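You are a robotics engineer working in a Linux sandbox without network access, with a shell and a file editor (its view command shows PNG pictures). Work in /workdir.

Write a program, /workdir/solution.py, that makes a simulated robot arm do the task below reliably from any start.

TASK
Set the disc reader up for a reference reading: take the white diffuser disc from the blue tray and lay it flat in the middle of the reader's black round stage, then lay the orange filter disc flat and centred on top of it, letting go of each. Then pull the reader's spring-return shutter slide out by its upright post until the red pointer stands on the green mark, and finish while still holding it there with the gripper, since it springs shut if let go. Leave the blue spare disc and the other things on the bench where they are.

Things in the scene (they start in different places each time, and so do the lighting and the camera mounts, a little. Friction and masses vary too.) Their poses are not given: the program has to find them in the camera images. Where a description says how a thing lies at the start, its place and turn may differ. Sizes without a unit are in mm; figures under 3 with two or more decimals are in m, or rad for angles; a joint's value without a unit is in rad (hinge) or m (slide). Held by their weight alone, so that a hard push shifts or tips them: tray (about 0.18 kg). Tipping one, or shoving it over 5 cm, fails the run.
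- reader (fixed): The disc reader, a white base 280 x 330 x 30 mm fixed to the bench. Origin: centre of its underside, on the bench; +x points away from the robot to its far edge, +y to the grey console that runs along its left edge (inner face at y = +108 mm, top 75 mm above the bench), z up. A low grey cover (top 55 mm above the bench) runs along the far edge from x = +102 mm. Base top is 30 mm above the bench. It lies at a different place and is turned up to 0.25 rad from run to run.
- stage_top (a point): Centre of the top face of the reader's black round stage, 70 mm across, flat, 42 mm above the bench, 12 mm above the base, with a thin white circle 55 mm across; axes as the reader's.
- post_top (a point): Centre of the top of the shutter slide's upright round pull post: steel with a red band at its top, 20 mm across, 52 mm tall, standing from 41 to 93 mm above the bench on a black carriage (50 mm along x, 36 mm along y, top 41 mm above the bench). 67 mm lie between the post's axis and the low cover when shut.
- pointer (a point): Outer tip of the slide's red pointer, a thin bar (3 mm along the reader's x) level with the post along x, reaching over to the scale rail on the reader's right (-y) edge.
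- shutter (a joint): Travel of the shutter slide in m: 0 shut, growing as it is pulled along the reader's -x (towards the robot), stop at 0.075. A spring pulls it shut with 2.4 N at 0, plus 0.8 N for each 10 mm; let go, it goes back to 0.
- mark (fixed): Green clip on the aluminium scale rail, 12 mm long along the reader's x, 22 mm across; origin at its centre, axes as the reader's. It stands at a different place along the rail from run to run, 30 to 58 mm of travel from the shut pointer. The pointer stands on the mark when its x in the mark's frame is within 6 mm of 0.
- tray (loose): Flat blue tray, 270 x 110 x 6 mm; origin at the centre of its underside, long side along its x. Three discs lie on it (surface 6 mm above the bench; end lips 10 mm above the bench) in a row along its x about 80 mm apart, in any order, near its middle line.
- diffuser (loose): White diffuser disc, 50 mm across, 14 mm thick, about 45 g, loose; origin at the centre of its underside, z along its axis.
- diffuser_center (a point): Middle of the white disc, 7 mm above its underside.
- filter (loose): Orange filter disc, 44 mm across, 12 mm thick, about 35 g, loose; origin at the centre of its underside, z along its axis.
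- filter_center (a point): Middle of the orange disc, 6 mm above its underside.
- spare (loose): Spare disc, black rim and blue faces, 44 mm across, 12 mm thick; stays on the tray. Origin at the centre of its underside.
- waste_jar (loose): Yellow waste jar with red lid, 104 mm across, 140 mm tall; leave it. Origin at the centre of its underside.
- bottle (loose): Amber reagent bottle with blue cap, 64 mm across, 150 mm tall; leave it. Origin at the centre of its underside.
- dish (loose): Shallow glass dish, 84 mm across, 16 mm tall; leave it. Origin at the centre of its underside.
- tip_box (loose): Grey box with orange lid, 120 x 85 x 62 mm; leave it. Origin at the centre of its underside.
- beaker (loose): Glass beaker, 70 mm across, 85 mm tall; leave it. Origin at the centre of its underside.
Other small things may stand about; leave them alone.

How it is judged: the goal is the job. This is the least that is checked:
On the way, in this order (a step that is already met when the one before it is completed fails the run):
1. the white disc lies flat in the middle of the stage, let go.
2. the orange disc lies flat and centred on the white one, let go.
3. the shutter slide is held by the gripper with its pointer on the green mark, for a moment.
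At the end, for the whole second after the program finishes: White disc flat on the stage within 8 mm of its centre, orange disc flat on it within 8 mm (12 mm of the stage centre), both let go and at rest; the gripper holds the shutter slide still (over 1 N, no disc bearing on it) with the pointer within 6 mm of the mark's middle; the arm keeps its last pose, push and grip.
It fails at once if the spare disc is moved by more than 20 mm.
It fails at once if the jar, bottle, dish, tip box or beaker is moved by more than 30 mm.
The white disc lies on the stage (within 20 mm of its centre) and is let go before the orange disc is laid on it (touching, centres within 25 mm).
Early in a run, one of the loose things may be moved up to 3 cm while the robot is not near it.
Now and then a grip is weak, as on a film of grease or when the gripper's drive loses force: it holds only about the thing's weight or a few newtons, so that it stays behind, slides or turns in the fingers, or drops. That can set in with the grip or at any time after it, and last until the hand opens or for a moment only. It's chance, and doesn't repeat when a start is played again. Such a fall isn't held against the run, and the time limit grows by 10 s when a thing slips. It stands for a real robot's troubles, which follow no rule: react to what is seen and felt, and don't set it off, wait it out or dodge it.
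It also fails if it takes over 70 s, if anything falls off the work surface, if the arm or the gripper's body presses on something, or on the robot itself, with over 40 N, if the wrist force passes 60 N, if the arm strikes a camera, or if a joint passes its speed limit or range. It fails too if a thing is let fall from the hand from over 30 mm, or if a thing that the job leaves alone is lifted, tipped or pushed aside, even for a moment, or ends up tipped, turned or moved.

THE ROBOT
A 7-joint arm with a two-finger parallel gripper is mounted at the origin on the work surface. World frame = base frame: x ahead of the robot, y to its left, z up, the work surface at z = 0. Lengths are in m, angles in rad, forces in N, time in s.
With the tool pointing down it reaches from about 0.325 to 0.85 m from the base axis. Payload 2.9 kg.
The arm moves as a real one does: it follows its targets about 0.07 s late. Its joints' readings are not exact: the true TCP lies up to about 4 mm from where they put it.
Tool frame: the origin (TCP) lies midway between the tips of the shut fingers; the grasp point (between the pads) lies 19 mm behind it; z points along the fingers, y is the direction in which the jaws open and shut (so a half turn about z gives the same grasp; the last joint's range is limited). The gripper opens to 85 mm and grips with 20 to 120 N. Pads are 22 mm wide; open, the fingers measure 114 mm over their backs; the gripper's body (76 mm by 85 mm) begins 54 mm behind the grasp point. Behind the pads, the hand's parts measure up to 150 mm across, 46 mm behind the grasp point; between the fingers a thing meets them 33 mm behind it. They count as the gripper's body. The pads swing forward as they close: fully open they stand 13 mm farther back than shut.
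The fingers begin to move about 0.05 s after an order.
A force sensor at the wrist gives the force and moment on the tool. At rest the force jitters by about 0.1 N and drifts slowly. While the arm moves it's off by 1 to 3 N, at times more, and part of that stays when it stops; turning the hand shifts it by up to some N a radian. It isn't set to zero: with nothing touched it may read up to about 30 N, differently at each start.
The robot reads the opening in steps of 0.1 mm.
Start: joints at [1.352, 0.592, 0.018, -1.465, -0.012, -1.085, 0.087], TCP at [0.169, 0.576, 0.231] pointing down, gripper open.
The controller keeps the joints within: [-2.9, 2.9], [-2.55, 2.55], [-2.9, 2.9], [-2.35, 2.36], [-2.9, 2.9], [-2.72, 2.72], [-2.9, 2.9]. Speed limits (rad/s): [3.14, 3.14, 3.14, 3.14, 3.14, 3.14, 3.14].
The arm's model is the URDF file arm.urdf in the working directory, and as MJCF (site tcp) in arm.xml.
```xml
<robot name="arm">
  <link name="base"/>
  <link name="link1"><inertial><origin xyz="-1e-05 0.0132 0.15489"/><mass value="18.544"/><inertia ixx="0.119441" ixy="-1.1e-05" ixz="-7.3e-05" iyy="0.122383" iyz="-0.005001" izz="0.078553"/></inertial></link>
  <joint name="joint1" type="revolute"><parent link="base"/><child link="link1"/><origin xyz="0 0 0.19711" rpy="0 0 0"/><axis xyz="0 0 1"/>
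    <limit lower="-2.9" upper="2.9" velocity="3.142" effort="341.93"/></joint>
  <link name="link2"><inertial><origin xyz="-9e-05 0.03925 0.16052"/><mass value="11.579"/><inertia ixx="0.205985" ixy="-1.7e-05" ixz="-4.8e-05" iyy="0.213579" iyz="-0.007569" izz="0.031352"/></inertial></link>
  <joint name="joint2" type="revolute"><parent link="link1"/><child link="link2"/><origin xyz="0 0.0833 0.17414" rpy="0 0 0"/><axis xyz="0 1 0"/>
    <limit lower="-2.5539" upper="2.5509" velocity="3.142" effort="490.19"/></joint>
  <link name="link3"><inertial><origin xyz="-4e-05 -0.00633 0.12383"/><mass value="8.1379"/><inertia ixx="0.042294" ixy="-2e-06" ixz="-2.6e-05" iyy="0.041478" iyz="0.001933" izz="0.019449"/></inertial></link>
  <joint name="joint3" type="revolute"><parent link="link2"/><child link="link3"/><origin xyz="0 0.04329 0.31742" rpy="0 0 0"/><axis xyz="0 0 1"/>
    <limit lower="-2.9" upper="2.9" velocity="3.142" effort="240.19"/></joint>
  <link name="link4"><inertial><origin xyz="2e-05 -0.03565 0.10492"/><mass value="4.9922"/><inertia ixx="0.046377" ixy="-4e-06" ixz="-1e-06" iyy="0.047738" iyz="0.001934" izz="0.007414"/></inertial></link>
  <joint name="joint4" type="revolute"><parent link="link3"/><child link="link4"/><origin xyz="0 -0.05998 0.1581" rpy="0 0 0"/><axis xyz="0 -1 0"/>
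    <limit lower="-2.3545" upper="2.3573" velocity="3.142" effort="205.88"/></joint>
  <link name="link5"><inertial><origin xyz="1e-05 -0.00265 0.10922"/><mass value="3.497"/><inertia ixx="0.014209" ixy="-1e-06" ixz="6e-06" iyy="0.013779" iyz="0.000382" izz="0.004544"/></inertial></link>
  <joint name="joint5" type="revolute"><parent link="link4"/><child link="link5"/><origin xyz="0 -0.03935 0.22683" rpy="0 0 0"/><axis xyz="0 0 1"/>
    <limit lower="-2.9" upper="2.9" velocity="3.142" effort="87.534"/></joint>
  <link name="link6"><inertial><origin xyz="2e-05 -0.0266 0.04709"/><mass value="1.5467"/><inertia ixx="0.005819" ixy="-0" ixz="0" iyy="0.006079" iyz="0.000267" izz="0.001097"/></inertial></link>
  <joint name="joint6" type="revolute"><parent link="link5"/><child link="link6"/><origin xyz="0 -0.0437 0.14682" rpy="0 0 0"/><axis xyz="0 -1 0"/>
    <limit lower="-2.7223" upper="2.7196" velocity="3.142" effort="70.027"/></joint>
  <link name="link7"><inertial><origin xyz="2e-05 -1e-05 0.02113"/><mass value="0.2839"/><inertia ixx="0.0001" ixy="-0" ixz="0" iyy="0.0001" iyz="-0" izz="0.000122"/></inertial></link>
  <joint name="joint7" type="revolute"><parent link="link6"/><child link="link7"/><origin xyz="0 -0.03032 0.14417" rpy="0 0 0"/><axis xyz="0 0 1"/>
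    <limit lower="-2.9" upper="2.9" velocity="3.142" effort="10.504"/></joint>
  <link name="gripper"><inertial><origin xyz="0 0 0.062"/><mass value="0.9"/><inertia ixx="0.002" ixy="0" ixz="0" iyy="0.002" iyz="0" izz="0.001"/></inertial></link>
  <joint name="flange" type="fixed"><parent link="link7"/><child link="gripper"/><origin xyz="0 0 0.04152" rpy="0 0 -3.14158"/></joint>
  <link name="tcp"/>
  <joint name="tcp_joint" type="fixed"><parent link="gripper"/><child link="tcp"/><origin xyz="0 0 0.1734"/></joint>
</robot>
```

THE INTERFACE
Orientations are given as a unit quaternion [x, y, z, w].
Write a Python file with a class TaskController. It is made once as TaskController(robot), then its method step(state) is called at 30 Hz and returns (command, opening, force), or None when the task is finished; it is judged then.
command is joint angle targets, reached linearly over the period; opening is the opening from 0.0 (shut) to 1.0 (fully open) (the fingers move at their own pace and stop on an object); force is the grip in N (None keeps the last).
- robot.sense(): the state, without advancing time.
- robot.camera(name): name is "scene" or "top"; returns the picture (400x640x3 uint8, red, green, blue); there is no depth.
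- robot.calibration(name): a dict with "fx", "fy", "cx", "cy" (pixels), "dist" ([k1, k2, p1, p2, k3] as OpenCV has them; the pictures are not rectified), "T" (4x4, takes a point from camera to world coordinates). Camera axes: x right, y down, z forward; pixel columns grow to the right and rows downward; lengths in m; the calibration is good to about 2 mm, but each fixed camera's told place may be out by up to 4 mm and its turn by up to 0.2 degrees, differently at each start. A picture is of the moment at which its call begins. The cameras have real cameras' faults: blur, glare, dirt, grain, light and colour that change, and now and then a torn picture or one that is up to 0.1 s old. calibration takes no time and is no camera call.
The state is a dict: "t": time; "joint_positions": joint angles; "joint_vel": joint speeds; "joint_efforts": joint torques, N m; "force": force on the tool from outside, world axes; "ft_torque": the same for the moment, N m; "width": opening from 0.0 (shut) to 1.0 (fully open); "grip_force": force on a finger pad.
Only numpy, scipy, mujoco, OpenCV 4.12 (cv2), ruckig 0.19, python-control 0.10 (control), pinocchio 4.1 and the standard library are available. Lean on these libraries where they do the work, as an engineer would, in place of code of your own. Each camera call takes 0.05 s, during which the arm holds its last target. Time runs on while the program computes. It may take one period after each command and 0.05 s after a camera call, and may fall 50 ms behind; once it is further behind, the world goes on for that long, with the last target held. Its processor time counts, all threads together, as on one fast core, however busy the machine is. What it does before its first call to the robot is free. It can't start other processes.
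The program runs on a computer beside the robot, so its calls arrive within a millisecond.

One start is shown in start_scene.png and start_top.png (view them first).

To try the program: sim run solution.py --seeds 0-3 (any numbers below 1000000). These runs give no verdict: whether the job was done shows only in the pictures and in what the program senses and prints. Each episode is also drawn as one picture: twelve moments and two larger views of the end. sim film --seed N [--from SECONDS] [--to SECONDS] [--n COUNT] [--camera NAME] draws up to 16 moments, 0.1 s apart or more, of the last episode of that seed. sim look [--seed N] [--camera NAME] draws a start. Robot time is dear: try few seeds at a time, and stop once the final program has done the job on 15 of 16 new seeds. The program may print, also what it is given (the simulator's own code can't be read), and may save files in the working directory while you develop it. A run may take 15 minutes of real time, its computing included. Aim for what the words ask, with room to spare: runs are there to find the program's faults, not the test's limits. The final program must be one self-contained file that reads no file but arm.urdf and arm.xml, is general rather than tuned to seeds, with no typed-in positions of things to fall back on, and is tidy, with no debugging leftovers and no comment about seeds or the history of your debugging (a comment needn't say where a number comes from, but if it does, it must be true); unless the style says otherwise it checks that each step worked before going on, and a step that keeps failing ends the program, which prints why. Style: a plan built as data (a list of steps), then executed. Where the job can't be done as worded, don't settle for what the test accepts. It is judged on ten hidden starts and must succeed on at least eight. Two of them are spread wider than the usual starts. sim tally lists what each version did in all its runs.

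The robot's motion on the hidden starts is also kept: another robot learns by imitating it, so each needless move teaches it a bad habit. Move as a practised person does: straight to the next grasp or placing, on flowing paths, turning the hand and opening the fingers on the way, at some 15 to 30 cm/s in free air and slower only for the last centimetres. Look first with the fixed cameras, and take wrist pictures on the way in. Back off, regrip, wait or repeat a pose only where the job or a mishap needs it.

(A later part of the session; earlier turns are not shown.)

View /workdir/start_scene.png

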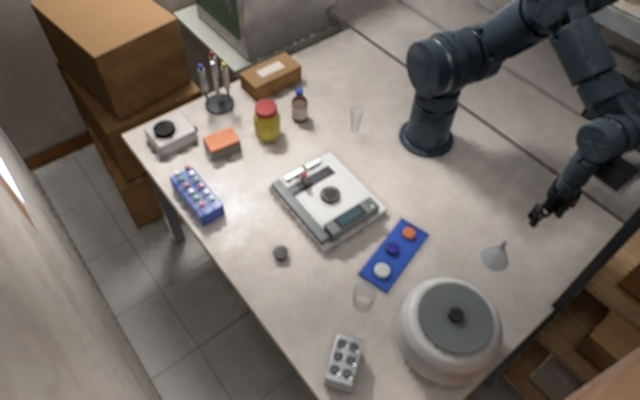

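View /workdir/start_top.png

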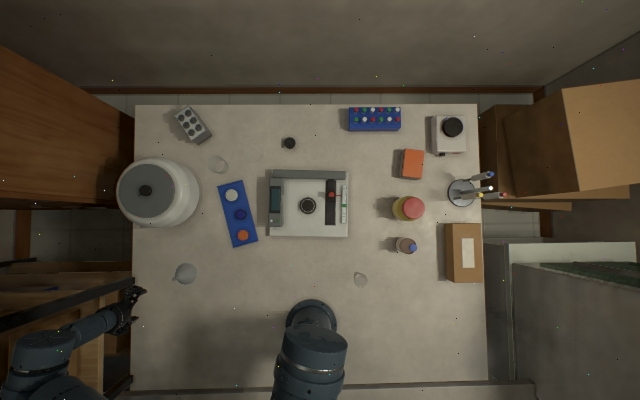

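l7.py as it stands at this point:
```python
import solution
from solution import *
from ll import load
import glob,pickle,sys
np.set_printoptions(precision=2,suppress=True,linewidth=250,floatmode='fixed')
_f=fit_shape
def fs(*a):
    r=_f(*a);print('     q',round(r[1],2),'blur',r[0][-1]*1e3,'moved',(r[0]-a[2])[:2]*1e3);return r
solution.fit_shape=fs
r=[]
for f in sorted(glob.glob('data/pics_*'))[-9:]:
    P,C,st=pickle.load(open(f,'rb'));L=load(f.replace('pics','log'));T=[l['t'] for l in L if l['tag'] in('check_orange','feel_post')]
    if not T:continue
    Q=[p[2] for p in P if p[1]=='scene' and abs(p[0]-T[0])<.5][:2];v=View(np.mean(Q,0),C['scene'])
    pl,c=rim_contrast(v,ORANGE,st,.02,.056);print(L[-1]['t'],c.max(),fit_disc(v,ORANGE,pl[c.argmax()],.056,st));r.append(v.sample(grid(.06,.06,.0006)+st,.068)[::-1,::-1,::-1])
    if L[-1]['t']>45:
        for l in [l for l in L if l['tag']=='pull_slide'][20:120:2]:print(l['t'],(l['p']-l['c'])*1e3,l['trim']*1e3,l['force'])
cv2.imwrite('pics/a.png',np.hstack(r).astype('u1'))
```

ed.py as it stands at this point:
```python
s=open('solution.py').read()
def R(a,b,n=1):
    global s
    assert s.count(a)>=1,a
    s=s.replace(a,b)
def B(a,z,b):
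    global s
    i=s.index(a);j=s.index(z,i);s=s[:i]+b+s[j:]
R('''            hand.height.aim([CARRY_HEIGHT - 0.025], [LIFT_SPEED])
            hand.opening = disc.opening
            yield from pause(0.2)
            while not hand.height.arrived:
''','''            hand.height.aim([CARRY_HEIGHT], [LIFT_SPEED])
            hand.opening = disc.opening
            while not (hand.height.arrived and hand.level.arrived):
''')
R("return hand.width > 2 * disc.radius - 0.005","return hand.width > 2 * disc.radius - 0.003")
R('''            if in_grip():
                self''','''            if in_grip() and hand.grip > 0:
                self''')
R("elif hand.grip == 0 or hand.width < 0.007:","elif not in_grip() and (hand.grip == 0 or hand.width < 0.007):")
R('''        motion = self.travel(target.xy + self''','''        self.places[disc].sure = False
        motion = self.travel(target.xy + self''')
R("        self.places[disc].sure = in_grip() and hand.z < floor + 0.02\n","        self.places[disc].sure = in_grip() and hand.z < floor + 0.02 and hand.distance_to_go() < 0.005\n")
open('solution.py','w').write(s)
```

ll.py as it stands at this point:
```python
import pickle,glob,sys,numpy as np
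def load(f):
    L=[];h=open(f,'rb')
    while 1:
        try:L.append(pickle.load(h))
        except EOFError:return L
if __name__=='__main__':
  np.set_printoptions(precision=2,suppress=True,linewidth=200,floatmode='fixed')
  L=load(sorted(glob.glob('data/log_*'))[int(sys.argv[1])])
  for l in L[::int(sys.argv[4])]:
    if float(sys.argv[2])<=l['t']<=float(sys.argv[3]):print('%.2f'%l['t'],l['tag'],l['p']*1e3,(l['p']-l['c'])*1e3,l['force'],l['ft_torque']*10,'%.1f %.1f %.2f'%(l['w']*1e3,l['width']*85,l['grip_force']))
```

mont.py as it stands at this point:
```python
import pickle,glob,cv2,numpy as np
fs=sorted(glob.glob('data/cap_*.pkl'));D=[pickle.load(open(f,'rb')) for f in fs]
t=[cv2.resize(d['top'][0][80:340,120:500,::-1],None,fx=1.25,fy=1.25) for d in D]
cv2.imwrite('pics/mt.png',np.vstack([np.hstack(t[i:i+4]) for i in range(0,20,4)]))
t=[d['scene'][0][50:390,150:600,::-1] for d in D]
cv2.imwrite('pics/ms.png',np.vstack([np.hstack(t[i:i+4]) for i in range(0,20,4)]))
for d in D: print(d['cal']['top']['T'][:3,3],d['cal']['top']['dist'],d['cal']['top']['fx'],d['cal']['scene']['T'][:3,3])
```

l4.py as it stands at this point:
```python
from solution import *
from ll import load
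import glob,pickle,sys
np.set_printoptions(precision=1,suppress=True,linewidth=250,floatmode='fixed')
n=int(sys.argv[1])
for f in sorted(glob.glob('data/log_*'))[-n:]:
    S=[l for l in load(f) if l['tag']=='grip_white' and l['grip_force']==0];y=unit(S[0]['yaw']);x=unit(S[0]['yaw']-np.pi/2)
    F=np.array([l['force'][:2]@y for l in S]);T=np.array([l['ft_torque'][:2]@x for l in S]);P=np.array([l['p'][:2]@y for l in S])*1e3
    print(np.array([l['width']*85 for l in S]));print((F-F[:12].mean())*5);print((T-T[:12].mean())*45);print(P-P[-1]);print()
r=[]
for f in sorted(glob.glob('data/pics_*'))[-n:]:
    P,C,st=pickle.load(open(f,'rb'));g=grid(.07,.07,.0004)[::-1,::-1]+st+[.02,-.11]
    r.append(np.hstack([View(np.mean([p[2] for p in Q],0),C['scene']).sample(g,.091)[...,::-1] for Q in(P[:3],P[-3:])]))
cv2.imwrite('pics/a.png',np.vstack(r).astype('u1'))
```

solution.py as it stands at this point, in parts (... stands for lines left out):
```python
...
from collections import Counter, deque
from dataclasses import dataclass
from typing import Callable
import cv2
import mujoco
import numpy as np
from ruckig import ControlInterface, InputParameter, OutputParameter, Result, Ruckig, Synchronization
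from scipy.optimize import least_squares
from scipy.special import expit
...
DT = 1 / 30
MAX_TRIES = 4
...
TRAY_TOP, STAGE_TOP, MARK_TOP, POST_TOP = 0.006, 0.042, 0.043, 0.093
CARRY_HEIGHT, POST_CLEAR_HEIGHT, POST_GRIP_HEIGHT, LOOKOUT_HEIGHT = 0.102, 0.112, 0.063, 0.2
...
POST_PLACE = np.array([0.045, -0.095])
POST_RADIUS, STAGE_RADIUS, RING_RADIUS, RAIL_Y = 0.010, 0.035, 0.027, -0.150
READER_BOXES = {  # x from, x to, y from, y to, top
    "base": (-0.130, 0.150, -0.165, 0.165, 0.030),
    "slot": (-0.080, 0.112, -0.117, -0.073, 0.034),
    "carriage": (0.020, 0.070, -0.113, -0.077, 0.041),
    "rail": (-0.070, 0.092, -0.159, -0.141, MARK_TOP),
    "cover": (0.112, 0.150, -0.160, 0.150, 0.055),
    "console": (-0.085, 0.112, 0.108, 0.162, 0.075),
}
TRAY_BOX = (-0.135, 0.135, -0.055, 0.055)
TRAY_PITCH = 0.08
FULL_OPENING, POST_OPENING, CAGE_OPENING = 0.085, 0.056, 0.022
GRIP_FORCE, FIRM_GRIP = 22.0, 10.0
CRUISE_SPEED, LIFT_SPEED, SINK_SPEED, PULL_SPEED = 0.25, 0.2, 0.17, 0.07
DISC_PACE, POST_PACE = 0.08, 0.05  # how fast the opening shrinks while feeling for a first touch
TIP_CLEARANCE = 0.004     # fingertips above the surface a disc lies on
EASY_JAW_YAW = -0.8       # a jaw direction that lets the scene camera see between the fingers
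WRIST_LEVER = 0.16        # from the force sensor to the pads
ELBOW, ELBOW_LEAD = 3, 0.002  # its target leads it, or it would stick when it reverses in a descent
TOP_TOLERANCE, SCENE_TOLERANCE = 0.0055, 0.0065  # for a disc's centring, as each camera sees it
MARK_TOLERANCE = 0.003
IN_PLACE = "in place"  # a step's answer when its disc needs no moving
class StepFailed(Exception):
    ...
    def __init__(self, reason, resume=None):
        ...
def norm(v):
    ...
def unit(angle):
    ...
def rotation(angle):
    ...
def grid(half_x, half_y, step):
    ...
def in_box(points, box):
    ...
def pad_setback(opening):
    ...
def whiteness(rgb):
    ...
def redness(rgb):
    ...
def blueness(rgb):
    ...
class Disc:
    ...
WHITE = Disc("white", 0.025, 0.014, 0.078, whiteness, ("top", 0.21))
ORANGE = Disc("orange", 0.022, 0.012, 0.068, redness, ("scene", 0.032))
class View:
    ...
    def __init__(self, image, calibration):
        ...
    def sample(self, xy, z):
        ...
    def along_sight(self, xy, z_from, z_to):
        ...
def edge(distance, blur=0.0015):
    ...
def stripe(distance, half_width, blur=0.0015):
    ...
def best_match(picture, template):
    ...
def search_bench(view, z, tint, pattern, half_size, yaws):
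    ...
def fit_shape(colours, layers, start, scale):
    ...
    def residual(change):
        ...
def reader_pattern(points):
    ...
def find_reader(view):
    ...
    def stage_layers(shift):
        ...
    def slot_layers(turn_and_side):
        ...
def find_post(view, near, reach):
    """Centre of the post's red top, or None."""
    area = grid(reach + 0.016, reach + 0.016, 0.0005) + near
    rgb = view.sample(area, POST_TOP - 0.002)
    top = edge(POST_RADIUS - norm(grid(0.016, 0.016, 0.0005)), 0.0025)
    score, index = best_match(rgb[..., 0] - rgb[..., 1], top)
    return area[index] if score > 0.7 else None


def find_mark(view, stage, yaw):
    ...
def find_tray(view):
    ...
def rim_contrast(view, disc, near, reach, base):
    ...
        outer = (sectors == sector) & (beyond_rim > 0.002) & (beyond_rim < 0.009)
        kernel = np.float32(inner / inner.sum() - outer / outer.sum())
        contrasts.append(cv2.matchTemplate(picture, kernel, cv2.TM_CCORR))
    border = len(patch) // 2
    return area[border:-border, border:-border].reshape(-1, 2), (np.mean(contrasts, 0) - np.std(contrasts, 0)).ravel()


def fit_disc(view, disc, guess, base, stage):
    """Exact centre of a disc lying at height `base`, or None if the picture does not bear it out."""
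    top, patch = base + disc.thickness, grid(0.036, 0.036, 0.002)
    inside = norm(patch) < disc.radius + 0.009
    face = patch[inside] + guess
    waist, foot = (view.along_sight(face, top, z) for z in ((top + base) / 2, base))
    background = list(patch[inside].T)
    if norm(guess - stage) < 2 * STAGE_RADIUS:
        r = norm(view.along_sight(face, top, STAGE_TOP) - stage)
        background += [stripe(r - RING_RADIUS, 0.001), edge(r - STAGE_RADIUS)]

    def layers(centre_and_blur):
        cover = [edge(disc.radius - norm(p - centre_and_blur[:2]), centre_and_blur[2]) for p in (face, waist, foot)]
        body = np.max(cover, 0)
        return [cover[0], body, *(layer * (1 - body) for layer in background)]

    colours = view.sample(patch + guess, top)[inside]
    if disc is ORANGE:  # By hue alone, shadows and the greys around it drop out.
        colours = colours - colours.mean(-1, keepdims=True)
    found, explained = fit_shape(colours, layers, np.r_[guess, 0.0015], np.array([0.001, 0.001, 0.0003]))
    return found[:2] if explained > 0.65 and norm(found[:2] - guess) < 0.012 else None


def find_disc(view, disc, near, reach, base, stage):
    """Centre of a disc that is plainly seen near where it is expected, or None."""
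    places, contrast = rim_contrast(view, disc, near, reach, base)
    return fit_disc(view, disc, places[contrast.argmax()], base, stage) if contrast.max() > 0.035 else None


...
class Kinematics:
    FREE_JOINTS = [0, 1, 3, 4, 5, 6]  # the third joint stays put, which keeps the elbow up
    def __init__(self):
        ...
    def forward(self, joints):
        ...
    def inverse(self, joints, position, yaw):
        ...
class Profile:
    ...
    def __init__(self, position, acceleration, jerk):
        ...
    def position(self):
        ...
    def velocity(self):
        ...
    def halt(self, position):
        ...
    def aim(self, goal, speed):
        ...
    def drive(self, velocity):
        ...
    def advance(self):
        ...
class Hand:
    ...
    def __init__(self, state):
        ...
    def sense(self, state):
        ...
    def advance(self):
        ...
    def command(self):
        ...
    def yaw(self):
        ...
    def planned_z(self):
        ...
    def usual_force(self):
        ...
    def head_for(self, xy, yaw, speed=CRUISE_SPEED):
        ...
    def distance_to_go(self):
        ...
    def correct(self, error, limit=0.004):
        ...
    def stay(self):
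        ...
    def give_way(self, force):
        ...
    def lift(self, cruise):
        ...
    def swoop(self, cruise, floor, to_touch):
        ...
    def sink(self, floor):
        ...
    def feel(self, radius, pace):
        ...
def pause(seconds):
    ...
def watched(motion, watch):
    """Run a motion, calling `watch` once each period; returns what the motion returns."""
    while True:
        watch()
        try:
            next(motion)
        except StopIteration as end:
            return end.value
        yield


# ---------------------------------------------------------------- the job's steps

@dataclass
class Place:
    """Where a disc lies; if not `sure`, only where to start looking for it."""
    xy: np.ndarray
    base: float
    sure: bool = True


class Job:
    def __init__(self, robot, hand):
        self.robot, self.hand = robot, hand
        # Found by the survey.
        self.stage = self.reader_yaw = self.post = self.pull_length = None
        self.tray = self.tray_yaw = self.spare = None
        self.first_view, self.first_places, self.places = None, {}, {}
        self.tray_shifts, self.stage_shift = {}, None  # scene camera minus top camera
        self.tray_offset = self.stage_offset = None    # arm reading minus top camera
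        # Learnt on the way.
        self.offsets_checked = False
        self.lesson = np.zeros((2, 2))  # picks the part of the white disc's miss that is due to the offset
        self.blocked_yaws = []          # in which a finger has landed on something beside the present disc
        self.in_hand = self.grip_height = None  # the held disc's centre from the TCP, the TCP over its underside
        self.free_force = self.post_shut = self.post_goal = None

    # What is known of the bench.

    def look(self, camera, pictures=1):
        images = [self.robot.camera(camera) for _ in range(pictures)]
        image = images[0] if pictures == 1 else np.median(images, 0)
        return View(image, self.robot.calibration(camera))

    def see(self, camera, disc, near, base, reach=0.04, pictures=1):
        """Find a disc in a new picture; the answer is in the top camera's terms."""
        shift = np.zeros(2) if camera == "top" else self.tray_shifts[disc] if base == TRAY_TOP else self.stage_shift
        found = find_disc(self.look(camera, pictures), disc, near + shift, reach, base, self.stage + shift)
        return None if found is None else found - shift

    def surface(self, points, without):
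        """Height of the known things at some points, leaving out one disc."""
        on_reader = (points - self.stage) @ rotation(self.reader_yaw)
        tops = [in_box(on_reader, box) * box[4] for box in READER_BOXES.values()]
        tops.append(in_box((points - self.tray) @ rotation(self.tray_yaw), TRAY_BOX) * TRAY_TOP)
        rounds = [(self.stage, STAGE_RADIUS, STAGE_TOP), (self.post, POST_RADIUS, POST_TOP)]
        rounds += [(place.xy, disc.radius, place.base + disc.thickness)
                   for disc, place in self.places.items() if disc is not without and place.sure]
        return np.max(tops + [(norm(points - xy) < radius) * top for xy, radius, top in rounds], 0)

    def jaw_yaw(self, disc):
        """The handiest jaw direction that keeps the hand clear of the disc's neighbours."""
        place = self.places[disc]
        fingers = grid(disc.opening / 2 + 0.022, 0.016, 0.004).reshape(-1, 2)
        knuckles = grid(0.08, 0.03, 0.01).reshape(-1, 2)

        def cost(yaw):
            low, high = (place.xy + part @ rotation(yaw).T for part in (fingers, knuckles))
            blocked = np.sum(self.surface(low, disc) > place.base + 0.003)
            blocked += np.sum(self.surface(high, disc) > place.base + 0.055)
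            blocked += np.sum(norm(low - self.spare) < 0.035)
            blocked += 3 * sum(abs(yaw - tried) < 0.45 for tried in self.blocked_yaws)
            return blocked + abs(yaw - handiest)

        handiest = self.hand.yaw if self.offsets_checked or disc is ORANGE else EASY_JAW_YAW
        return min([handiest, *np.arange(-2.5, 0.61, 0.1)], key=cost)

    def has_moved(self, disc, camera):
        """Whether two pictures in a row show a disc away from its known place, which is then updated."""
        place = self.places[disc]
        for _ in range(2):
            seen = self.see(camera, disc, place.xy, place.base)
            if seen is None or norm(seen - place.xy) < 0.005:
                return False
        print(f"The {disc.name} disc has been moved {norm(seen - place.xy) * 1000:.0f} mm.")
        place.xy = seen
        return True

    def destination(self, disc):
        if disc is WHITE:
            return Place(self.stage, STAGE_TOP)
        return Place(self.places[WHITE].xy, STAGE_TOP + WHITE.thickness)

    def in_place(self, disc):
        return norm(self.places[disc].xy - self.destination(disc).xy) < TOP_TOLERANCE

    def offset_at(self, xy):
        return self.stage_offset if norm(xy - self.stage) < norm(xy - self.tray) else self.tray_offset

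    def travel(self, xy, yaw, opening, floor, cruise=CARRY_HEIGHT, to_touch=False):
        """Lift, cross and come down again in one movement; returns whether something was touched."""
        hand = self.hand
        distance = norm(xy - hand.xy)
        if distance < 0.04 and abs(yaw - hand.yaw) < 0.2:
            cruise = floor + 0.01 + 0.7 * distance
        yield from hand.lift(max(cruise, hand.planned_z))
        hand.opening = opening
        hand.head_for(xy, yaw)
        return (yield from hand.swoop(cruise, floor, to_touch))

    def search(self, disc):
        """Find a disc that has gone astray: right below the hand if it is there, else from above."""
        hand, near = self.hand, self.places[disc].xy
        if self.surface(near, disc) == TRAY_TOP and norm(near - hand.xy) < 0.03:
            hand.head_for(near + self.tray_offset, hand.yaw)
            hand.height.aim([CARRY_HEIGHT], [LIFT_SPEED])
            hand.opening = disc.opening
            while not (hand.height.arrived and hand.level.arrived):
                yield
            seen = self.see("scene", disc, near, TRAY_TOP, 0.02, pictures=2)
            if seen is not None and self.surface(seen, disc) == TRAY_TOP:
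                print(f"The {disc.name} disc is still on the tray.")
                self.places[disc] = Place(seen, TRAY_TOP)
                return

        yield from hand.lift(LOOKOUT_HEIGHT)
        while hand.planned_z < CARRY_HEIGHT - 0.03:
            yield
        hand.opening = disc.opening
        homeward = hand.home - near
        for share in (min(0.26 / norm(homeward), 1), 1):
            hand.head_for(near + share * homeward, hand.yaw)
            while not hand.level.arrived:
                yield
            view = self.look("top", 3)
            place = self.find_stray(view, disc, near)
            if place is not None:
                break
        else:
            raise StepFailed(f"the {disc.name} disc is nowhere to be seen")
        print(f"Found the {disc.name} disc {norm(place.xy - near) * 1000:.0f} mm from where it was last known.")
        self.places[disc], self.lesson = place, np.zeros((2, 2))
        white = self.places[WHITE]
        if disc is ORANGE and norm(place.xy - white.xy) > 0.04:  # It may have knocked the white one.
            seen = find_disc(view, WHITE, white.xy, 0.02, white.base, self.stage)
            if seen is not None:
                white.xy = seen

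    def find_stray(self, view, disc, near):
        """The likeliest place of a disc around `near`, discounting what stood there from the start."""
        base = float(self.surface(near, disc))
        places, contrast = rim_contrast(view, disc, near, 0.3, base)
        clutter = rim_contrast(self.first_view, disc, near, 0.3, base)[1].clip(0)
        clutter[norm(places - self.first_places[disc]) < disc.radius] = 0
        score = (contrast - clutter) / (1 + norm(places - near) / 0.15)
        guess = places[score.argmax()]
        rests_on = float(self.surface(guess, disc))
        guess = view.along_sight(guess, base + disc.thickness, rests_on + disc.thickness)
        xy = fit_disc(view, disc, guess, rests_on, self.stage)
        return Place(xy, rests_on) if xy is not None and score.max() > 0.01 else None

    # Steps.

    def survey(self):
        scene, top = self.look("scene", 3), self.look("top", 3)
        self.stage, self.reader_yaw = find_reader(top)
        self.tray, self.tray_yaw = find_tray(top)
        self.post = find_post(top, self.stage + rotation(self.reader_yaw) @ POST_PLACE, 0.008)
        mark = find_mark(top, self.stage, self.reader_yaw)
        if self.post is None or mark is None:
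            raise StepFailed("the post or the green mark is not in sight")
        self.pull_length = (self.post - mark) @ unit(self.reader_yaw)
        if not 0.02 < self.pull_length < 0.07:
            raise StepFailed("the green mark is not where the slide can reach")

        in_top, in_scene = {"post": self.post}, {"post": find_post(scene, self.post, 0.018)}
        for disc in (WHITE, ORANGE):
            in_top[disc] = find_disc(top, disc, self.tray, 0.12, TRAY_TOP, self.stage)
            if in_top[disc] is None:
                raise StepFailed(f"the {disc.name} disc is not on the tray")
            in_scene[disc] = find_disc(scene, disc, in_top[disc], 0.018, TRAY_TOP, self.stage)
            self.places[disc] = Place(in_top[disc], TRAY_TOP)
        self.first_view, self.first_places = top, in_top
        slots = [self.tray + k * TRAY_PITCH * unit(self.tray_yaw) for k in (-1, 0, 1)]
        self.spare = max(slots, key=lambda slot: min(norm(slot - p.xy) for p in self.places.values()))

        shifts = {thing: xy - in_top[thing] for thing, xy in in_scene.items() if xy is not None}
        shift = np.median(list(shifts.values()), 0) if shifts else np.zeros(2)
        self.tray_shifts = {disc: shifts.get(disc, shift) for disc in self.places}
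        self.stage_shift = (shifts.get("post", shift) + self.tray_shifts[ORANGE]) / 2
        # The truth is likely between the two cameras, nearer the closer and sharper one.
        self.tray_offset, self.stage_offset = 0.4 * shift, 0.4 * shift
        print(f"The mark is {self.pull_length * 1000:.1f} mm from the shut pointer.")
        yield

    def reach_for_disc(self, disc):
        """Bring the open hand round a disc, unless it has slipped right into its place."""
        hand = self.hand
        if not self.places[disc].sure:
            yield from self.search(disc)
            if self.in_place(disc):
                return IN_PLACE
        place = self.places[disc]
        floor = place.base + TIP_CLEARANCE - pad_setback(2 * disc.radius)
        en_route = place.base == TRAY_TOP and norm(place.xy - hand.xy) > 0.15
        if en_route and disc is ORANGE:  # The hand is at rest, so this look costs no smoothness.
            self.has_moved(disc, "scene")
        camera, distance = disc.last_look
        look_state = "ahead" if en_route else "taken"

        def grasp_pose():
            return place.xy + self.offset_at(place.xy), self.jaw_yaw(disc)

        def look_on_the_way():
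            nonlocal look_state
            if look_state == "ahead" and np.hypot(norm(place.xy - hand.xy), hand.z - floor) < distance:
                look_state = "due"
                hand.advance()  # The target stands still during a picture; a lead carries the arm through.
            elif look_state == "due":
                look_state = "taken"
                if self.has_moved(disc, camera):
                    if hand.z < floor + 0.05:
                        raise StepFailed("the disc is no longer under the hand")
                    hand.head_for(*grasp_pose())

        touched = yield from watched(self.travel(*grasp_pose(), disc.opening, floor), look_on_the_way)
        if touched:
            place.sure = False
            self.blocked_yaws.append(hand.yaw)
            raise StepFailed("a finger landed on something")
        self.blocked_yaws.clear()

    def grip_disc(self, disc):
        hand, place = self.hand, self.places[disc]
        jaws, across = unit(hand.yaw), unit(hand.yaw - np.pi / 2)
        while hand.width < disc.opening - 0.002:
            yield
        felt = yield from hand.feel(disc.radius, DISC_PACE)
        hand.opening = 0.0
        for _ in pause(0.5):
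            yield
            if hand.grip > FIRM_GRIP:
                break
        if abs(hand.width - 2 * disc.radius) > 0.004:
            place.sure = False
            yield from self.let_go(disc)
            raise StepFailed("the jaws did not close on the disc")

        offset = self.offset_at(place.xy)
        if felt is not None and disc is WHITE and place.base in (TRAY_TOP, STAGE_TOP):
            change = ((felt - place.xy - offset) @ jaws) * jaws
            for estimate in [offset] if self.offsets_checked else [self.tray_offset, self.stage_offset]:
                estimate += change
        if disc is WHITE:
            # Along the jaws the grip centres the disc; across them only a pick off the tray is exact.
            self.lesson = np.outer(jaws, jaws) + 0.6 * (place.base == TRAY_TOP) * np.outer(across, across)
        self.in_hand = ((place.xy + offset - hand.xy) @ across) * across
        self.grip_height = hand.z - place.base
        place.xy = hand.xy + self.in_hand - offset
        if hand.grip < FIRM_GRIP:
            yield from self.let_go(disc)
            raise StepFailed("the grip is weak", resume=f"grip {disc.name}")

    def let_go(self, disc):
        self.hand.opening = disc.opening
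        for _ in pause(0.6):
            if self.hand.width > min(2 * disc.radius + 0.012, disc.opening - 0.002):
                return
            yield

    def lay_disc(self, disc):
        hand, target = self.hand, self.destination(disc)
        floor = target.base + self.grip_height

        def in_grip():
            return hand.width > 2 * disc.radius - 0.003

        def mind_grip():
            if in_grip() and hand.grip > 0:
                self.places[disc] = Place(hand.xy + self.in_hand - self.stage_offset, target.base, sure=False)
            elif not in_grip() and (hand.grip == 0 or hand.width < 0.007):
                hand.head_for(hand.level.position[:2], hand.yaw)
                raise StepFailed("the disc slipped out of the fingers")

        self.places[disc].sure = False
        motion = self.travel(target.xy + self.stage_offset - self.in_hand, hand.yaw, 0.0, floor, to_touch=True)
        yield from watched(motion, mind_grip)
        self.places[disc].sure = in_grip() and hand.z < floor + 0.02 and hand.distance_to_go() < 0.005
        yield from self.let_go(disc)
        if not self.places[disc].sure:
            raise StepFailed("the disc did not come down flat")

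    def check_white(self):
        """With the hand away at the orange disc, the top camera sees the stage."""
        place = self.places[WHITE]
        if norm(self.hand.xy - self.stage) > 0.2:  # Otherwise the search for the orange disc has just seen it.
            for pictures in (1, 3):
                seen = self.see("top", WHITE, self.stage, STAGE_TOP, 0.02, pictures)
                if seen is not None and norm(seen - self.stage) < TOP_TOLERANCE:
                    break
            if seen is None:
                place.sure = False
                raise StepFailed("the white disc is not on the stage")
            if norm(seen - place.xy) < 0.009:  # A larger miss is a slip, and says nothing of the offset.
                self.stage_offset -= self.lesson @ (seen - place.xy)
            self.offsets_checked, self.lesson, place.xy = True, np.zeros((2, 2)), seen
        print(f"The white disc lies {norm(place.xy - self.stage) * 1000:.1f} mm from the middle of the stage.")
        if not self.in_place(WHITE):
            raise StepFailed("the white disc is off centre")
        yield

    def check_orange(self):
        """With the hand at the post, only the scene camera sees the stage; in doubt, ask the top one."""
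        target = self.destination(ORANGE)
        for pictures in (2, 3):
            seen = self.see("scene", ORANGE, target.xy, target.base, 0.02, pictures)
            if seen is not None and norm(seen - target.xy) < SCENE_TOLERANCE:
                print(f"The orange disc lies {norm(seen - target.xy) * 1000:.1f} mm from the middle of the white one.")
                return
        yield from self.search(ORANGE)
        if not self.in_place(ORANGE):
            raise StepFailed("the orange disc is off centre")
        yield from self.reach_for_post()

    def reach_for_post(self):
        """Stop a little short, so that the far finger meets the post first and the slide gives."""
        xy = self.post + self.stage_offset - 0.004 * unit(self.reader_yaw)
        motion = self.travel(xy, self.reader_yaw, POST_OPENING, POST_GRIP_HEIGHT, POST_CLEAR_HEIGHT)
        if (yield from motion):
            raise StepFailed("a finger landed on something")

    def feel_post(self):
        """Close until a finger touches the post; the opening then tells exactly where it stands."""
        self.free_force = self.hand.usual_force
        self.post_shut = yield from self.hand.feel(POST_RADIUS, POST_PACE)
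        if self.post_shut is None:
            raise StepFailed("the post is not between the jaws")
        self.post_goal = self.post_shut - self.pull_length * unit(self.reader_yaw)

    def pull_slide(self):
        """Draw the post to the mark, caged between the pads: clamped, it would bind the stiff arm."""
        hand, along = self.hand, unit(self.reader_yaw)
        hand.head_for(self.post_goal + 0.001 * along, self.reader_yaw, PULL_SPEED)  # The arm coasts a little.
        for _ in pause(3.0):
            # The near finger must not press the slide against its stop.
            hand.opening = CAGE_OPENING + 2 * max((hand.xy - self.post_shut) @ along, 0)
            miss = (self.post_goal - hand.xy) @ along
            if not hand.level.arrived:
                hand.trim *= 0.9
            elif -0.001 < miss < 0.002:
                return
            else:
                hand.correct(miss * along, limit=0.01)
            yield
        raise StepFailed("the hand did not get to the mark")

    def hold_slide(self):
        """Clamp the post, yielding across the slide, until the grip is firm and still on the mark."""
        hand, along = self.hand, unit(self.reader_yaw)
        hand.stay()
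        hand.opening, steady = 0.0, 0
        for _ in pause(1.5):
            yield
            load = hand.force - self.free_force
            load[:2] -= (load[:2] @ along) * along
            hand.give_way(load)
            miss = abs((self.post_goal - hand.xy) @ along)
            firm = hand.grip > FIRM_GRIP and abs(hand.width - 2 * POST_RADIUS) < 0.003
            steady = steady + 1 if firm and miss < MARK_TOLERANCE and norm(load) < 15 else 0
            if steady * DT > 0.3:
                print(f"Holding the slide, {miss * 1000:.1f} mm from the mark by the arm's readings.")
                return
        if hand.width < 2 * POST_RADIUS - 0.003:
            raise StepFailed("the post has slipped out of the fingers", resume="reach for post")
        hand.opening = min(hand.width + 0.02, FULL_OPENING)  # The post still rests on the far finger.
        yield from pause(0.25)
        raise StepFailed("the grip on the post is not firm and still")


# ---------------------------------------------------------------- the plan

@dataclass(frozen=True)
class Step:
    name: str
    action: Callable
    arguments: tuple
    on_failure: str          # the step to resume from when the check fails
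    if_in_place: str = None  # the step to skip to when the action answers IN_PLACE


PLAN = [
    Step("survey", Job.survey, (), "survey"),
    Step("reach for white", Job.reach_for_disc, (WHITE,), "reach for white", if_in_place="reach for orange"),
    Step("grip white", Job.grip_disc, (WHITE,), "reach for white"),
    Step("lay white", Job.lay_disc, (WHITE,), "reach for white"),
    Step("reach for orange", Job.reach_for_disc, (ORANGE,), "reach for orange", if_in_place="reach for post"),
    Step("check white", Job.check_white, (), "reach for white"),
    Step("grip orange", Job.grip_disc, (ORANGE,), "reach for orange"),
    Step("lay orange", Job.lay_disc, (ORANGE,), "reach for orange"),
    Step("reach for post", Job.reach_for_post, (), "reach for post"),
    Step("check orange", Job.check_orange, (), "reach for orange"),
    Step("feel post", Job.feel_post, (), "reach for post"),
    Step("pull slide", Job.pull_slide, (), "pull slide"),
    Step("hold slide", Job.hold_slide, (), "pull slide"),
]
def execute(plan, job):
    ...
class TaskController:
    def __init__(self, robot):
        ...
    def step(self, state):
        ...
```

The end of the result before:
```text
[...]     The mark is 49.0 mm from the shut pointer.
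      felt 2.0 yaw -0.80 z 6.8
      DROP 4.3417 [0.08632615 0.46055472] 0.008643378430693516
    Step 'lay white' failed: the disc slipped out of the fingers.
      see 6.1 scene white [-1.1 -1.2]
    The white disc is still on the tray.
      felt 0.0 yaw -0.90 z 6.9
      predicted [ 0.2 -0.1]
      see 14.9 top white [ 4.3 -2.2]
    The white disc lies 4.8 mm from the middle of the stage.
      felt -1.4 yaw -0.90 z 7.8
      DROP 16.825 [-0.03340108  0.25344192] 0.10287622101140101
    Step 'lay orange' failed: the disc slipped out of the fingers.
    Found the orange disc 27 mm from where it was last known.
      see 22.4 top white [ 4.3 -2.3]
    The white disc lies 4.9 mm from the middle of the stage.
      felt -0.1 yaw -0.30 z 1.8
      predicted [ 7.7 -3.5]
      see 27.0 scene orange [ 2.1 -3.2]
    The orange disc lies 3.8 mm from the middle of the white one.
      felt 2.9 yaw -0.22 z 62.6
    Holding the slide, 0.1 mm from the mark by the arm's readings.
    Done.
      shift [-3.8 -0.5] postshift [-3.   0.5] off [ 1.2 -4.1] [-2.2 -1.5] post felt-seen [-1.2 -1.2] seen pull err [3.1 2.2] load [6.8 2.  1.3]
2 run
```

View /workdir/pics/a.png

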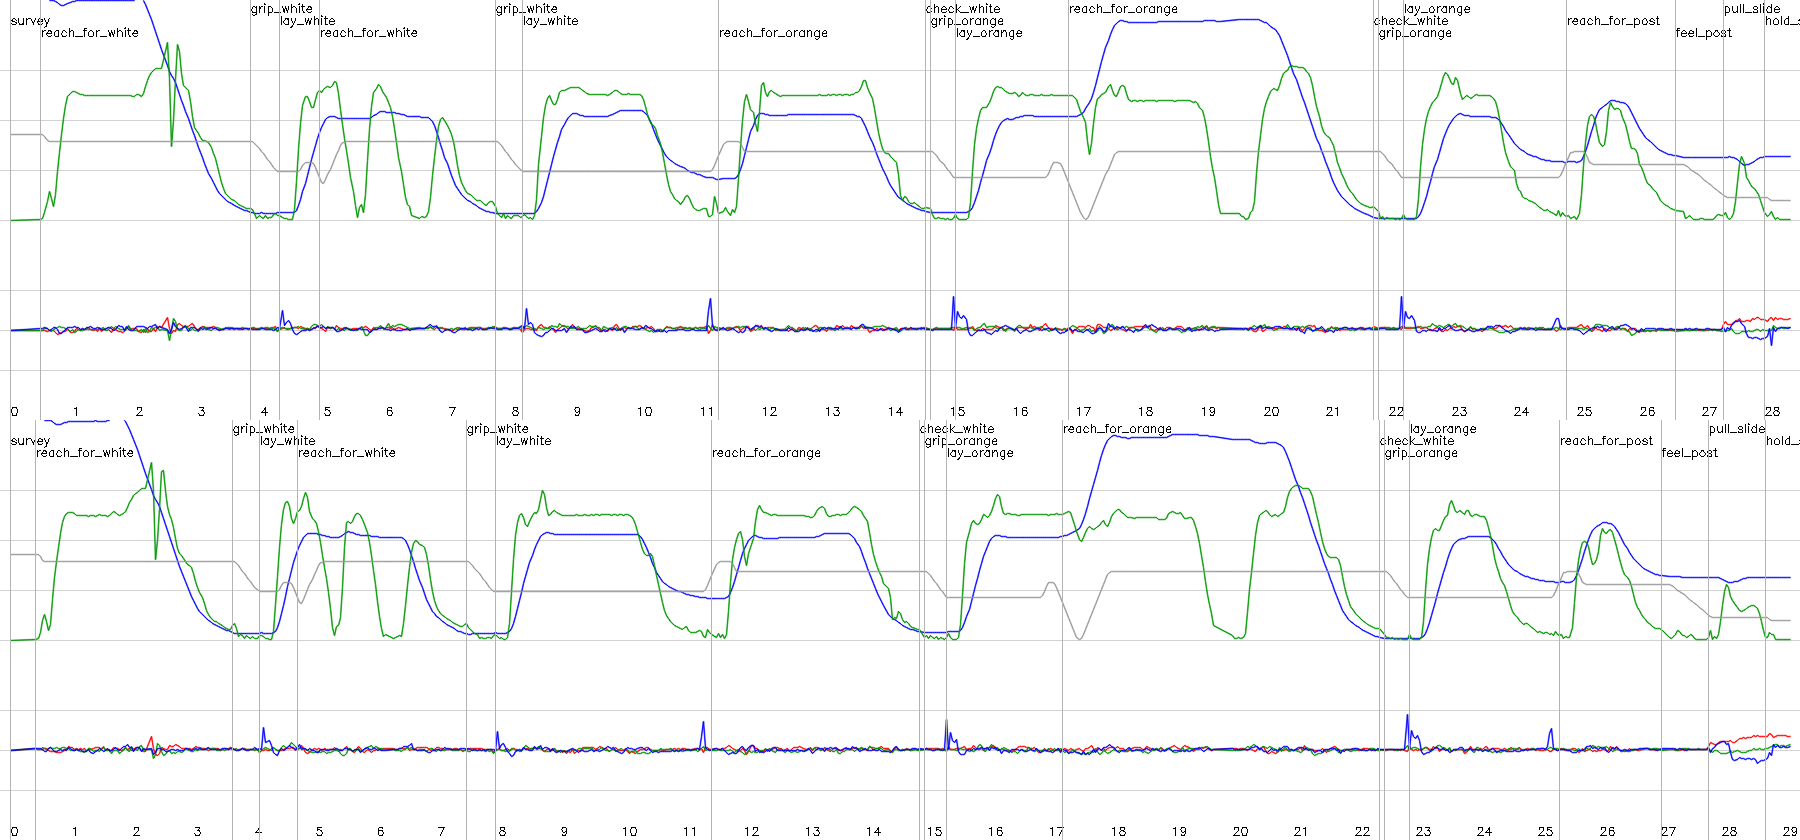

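```bash
cd /workdir; sim run solution.py --seeds 100-107 | grep -v drawn
```

```text
seed 100: ran (18.12 s, 0.17 s of it while the program computed)
  peaks (forces smoothed over 0.04 s; joint_speed as a share of its limit): {'wrist_N': 18.23, 'joint_speed': 0.53}
  printed:
    The mark is 31.0 mm from the shut pointer.
    The white disc lies 1.7 mm from the middle of the stage.
    The orange disc lies 1.3 mm from the middle of the white one.
    Holding the slide, 1.4 mm from the mark by the arm's readings.
    Done.
seed 101: ran (22.91 s, 0.21 s of it while the program computed)
  peaks (forces smoothed over 0.04 s; joint_speed as a share of its limit): {'wrist_N': 22.3, 'joint_speed': 0.64}
  printed:
    The mark is 50.0 mm from the shut pointer.
    The white disc lies 1.0 mm from the middle of the stage.
    Found the orange disc 0 mm from where it was last known.
    Holding the slide, 0.1 mm from the mark by the arm's readings.
    Done.
seed 102: ran (18.02 s, 0.16 s of it while the program computed)
  peaks (forces smoothed over 0.04 s; joint_speed as a share of its limit): {'wrist_N': 18.46, 'joint_speed': 0.6}
  printed:
    The mark is 39.1 mm from the shut pointer.
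    The white disc lies 0.1 mm from the middle of the stage.
    The orange disc lies 0.8 mm from the middle of the white one.
    Holding the slide, 0.3 mm from the mark by the arm's readings.
    Done.
seed 103: ran (17.77 s, 0.17 s of it while the program computed)
  peaks (forces smoothed over 0.04 s; joint_speed as a share of its limit): {'wrist_N': 15.58, 'joint_speed': 0.61}
  printed:
    The mark is 33.5 mm from the shut pointer.
    The white disc lies 2.1 mm from the middle of the stage.
    The orange disc lies 1.5 mm from the middle of the white one.
    Holding the slide, 0.2 mm from the mark by the arm's readings.
    Done.
seed 104: ran (18.0 s, 0.17 s of it while the program computed)
  peaks (forces smoothed over 0.04 s; joint_speed as a share of its limit): {'wrist_N': 12.5, 'joint_speed': 0.51}
  printed:
    The mark is 47.5 mm from the shut pointer.
    The white disc lies 1.0 mm from the middle of the stage.
    The orange disc lies 3.2 mm from the middle of the white one.
    Holding the slide, 1.2 mm from the mark by the arm's readings.
    Done.
seed 105: ran (19.36 s, 0.16 s of it while the program computed)
  peaks (forces smoothed over 0.04 s; joint_speed as a share of its limit): {'wrist_N': 16.23, 'joint_speed': 0.62}
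  printed:
    The mark is 46.0 mm from the shut pointer.
    The white disc lies 0.2 mm from the middle of the stage.
    The orange disc lies 1.6 mm from the middle of the white one.
    Holding the slide, 0.3 mm from the mark by the arm's readings.
    Done.
seed 106: ran (19.26 s, 0.16 s of it while the program computed)
  peaks (forces smoothed over 0.04 s; joint_speed as a share of its limit): {'wrist_N': 18.99, 'joint_speed': 0.62}
  printed:
    The mark is 30.5 mm from the shut pointer.
    The white disc lies 0.6 mm from the middle of the stage.
    The orange disc lies 0.7 mm from the middle of the white one.
    Holding the slide, 0.0 mm from the mark by the arm's readings.
    Done.
seed 107: ran (20.08 s, 0.15 s of it while the program computed)
  peaks (forces smoothed over 0.04 s; joint_speed as a share of its limit): {'wrist_N': 26.13, 'joint_speed': 0.61}
  printed:
    The mark is 43.6 mm from the shut pointer.
    The white disc lies 1.3 mm from the middle of the stage.
    The orange disc lies 1.2 mm from the middle of the white one.
    Holding the slide, 1.8 mm from the mark by the arm's readings.
    Done.
8 run
```

```bash
cd /workdir; cat solution.py devtail.py > dev.py; sim run dev.py --seeds 101 | grep -v drawn; sed -i 's/\[-9:\]/[-4:]/' l7.py; python l7.py | head -12; cat > tv4.py <<'E'
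from solution import *
import pickle,glob
o=[]
for f in sorted(glob.glob('data/cap_*.pkl')):
    d=pickle.load(open(f,'rb'));v=View(np.median(d['top'],0),d['cal']['top']);st,y=find_reader(v);p=find_post(v,st+rotation(y)@POST_PLACE,.008);m=find_mark(v,st,y)
    g=(grid(.018,.004,.00025)+[.045,-.133])@rotation(y).T+st;c=v.sample(g,.041).mean(1,keepdims=True)
    s,(r,_)=best_match(c[...,0]-1.5*c[...,1],stripe(grid(.009,0,.00025)[...,0],.0015,.002));o.append([(g[r].mean(0)-p)@unit(y)*1e3,s,(p-m)@unit(y)*1e3])
print(np.round(o,1).T)
E
python tv4.py
```

View /workdir/pics/a.png

```text
seed 101: ran (23.27 s, 0.25 s of it while the program computed)
  peaks (forces smoothed over 0.04 s; joint_speed as a share of its limit): {'wrist_N': 22.51, 'joint_speed': 0.64}
  printed:
    The mark is 50.0 mm from the shut pointer.
      felt -0.7 yaw -0.80 z 6.5
      predicted [-1.5 -0.5]
    The white disc lies 1.0 mm from the middle of the stage.
      felt -0.1 yaw -0.80 z 7.7
      predicted [ 1.1 -0.3]
      see 14.3 scene orange None
      see 14.3 scene orange None
    Found the orange disc 6 mm from where it was last known.
      felt 3.8 yaw 0.05 z 62.4
    Holding the slide, 0.1 mm from the mark by the arm's readings.
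    Done.
      shift [3.8 2.3] postshift [6.  3.5] off [-0.3  1.4] [-0.7  1.2] post felt-seen [-0.8 -1. ] seen pull err [7.  0.7] load [6.3 3.7 0.3]
1 run
     q 0.99 blur 6.345326213720621 moved [ 1.20 -2.09]
17.425 0.25357765 [ 0.52 -0.07]
     q 1.0 blur 6.405576526116382 moved [-5.43 -3.77]
28.4083 0.31271568 [ 0.61 -0.14]
     q 0.99 blur 13.381346521807288 moved [-3.29  0.32]
29.125 0.29468703 [ 0.49 -0.15]
     q 0.93 blur 2.9839043470876847 moved [-10.29  -7.88]
21.8167 0.050499164 None
[[ 1.5 -0.2  1.1  0.8 -0.1  2.3  1.3 -0.   3.   0.   1.6  1.4  0.4  2.2
   0.3 -0.3  0.7  1.1  0.4  0.7]
 [ 1.   1.   1.   1.   1.   1.   1.   0.9  0.9  1.   1.   1.   1.   0.9
   1.   1.   1.   1.   1.   1. ]
 [35.  49.4 41.1 55.5 40.6 55.5 33.4 30.  38.5 49.5 53.7 43.1 48.1 55.6
  42.2 39.8 40.  51.9 30.6 49. ]]
```

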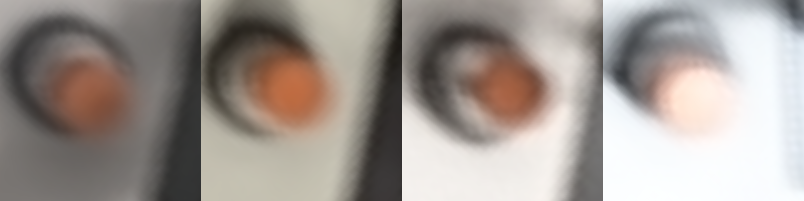

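```bash
cd /workdir; cat edh.py > ed.py; cat >> ed.py <<'E'
R("rgb = view.sample(area, POST_TOP - 0.002)","rgb = view.sample(area, POST_TOP - 0.005)  # about the middle of the red band")
R("def fit_disc(view, disc, guess, base, stage):","def fit_disc(view, disc, guess, base, stage, refit=True):")
R('''    return found[:2] if explained > 0.65 and norm(found[:2] - guess) < 0.012 else None
''','''    moved = norm(found[:2] - guess)
    if refit and 0.004 < moved < disc.radius:  # The patch was off centre.
        return fit_disc(view, disc, found[:2], base, stage, refit=False)
    return found[:2] if explained > 0.65 and moved < 0.006 else None
''')
R("contrast.max() > 0.035","contrast.max() > 0.025")
open('solution.py','w').write(s)
E
python ed.py; python tv4.py; cat > l9.py <<'E'
import solution
from solution import *
from ll import load
import glob,pickle,sys
np.set_printoptions(precision=1,suppress=True,linewidth=250,floatmode='fixed')
class R:
    def __init__(s,P,C):s.P=P;s.C=C
    def camera(s,n):return s.P.pop(0)
    def calibration(s,n):return s.C[n]
for f in sorted(glob.glob('data/pics_*'))[2:]:
    P,C,st=pickle.load(open(f,'rb'));L=load(f.replace('pics','log'));T=[l['t'] for l in L if l['tag'] in('check_orange','feel_post')]
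    if not T:continue
    Q=[p[2] for p in P if p[1]=='scene' and abs(p[0]-T[0])<.5][:2]
    j=Job(R([p[2] for p in P[:6]]+Q,C),None);solution.print=lambda *a:0;list(j.survey())
    x=j.see('scene',ORANGE,j.stage,.056,.02,2)
    print(L[-1]['t'],None if x is None else (x-j.stage)*1e3,(j.stage_shift-j.tray_shifts[ORANGE])*2e3)
ims=[]
for t,n,im in P:
    if n=='top' and t>5:
        v=View(im,C[n]);ims.append(v.sample(grid(.06,.06,.0005)+st,.062)[::-1,::-1,::-1])
        if t>14:pl,c=rim_contrast(v,ORANGE,st,.02,.056);print((pl[c.argmax()]-st)*1e3,c.max(),(fit_disc(v,ORANGE,pl[c.argmax()],.056,st)-st)*1e3)
cv2.imwrite('pics/a.png',np.hstack(ims).astype('u1'))
E
python l9.py
```

View /workdir/pics/a.png

```text
[[ 0.9 -0.2  0.6  0.3 -0.6  1.7  0.9 -0.5  3.1 -0.6  1.   0.9 -0.2  1.6
  -0.3 -1.3  0.2  1.  -0.2  0.6]
 [ 1.   1.   1.   1.   1.   1.   1.   0.9  0.9  1.   1.   1.   1.   0.9
   1.   1.   1.   1.   1.   1. ]
 [35.6 49.4 41.6 56.  41.1 56.  33.9 30.5 38.4 50.1 54.3 43.6 48.7 56.1
  42.8 40.8 40.6 52.  31.2 49.1]]
17.9 [0.3 4.9] [-2.0  1.9]
17.6667 [1.7 3.6] [1.6 3.8]
19.875 [3.8 1.8] [-0.4 -0.6]
19.8667 [ 2.3 -0.8] [ 3.3 -1.0]
24.1833 [4.7 0.2] [-1.2 -0.4]
33.6833 [3.7 1.0] [ 2.2 -3.5]
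24.05 [7.9 2.6] [-1.0 -0.6]
49.0333 [0.9 4.8] [1.8 4.9]
30.5167 [3.1 3.3] [-1.7 -2.1]
48.1333 [-8.1 -1.4] [ 0.2 -0.0]
34.4583 [1.7 7.2] [-2.7 -0.2]
28.4417 [4.8 2.8] [-0.1 -1.2]
29.25 [1.7 2.3] [-2.5 -0.4]
17.7417 [ 7.4 -3.0] [-3.2 -1.4]
18.2083 [ 4.9 -0.6] [-0.5 -1.7]
17.0417 [ 2.2 -1.5] [-0.3  2.0]
30.0583 [0.3 3.3] [-0.5 -1.7]
17.075 [-5.4  1.8] [-0.3  2.0]
17.425 [1.8 3.8] [-3.2 -1.4]
28.4083 [ 2.2 -0.1] [-2.7 -3.0]
29.125 [ 7.6 -4.2] [ 0.2 -0.1]
21.8167 [ 1.5 10.0] [2.5 0.4]
[-2.0  6.0] 0.37828928 [-4.0  3.2]
[-2.0  4.0] 0.3786726 [-4.0  3.3]
[-2.0  6.0] 0.38134074 [-4.1  3.3]
```

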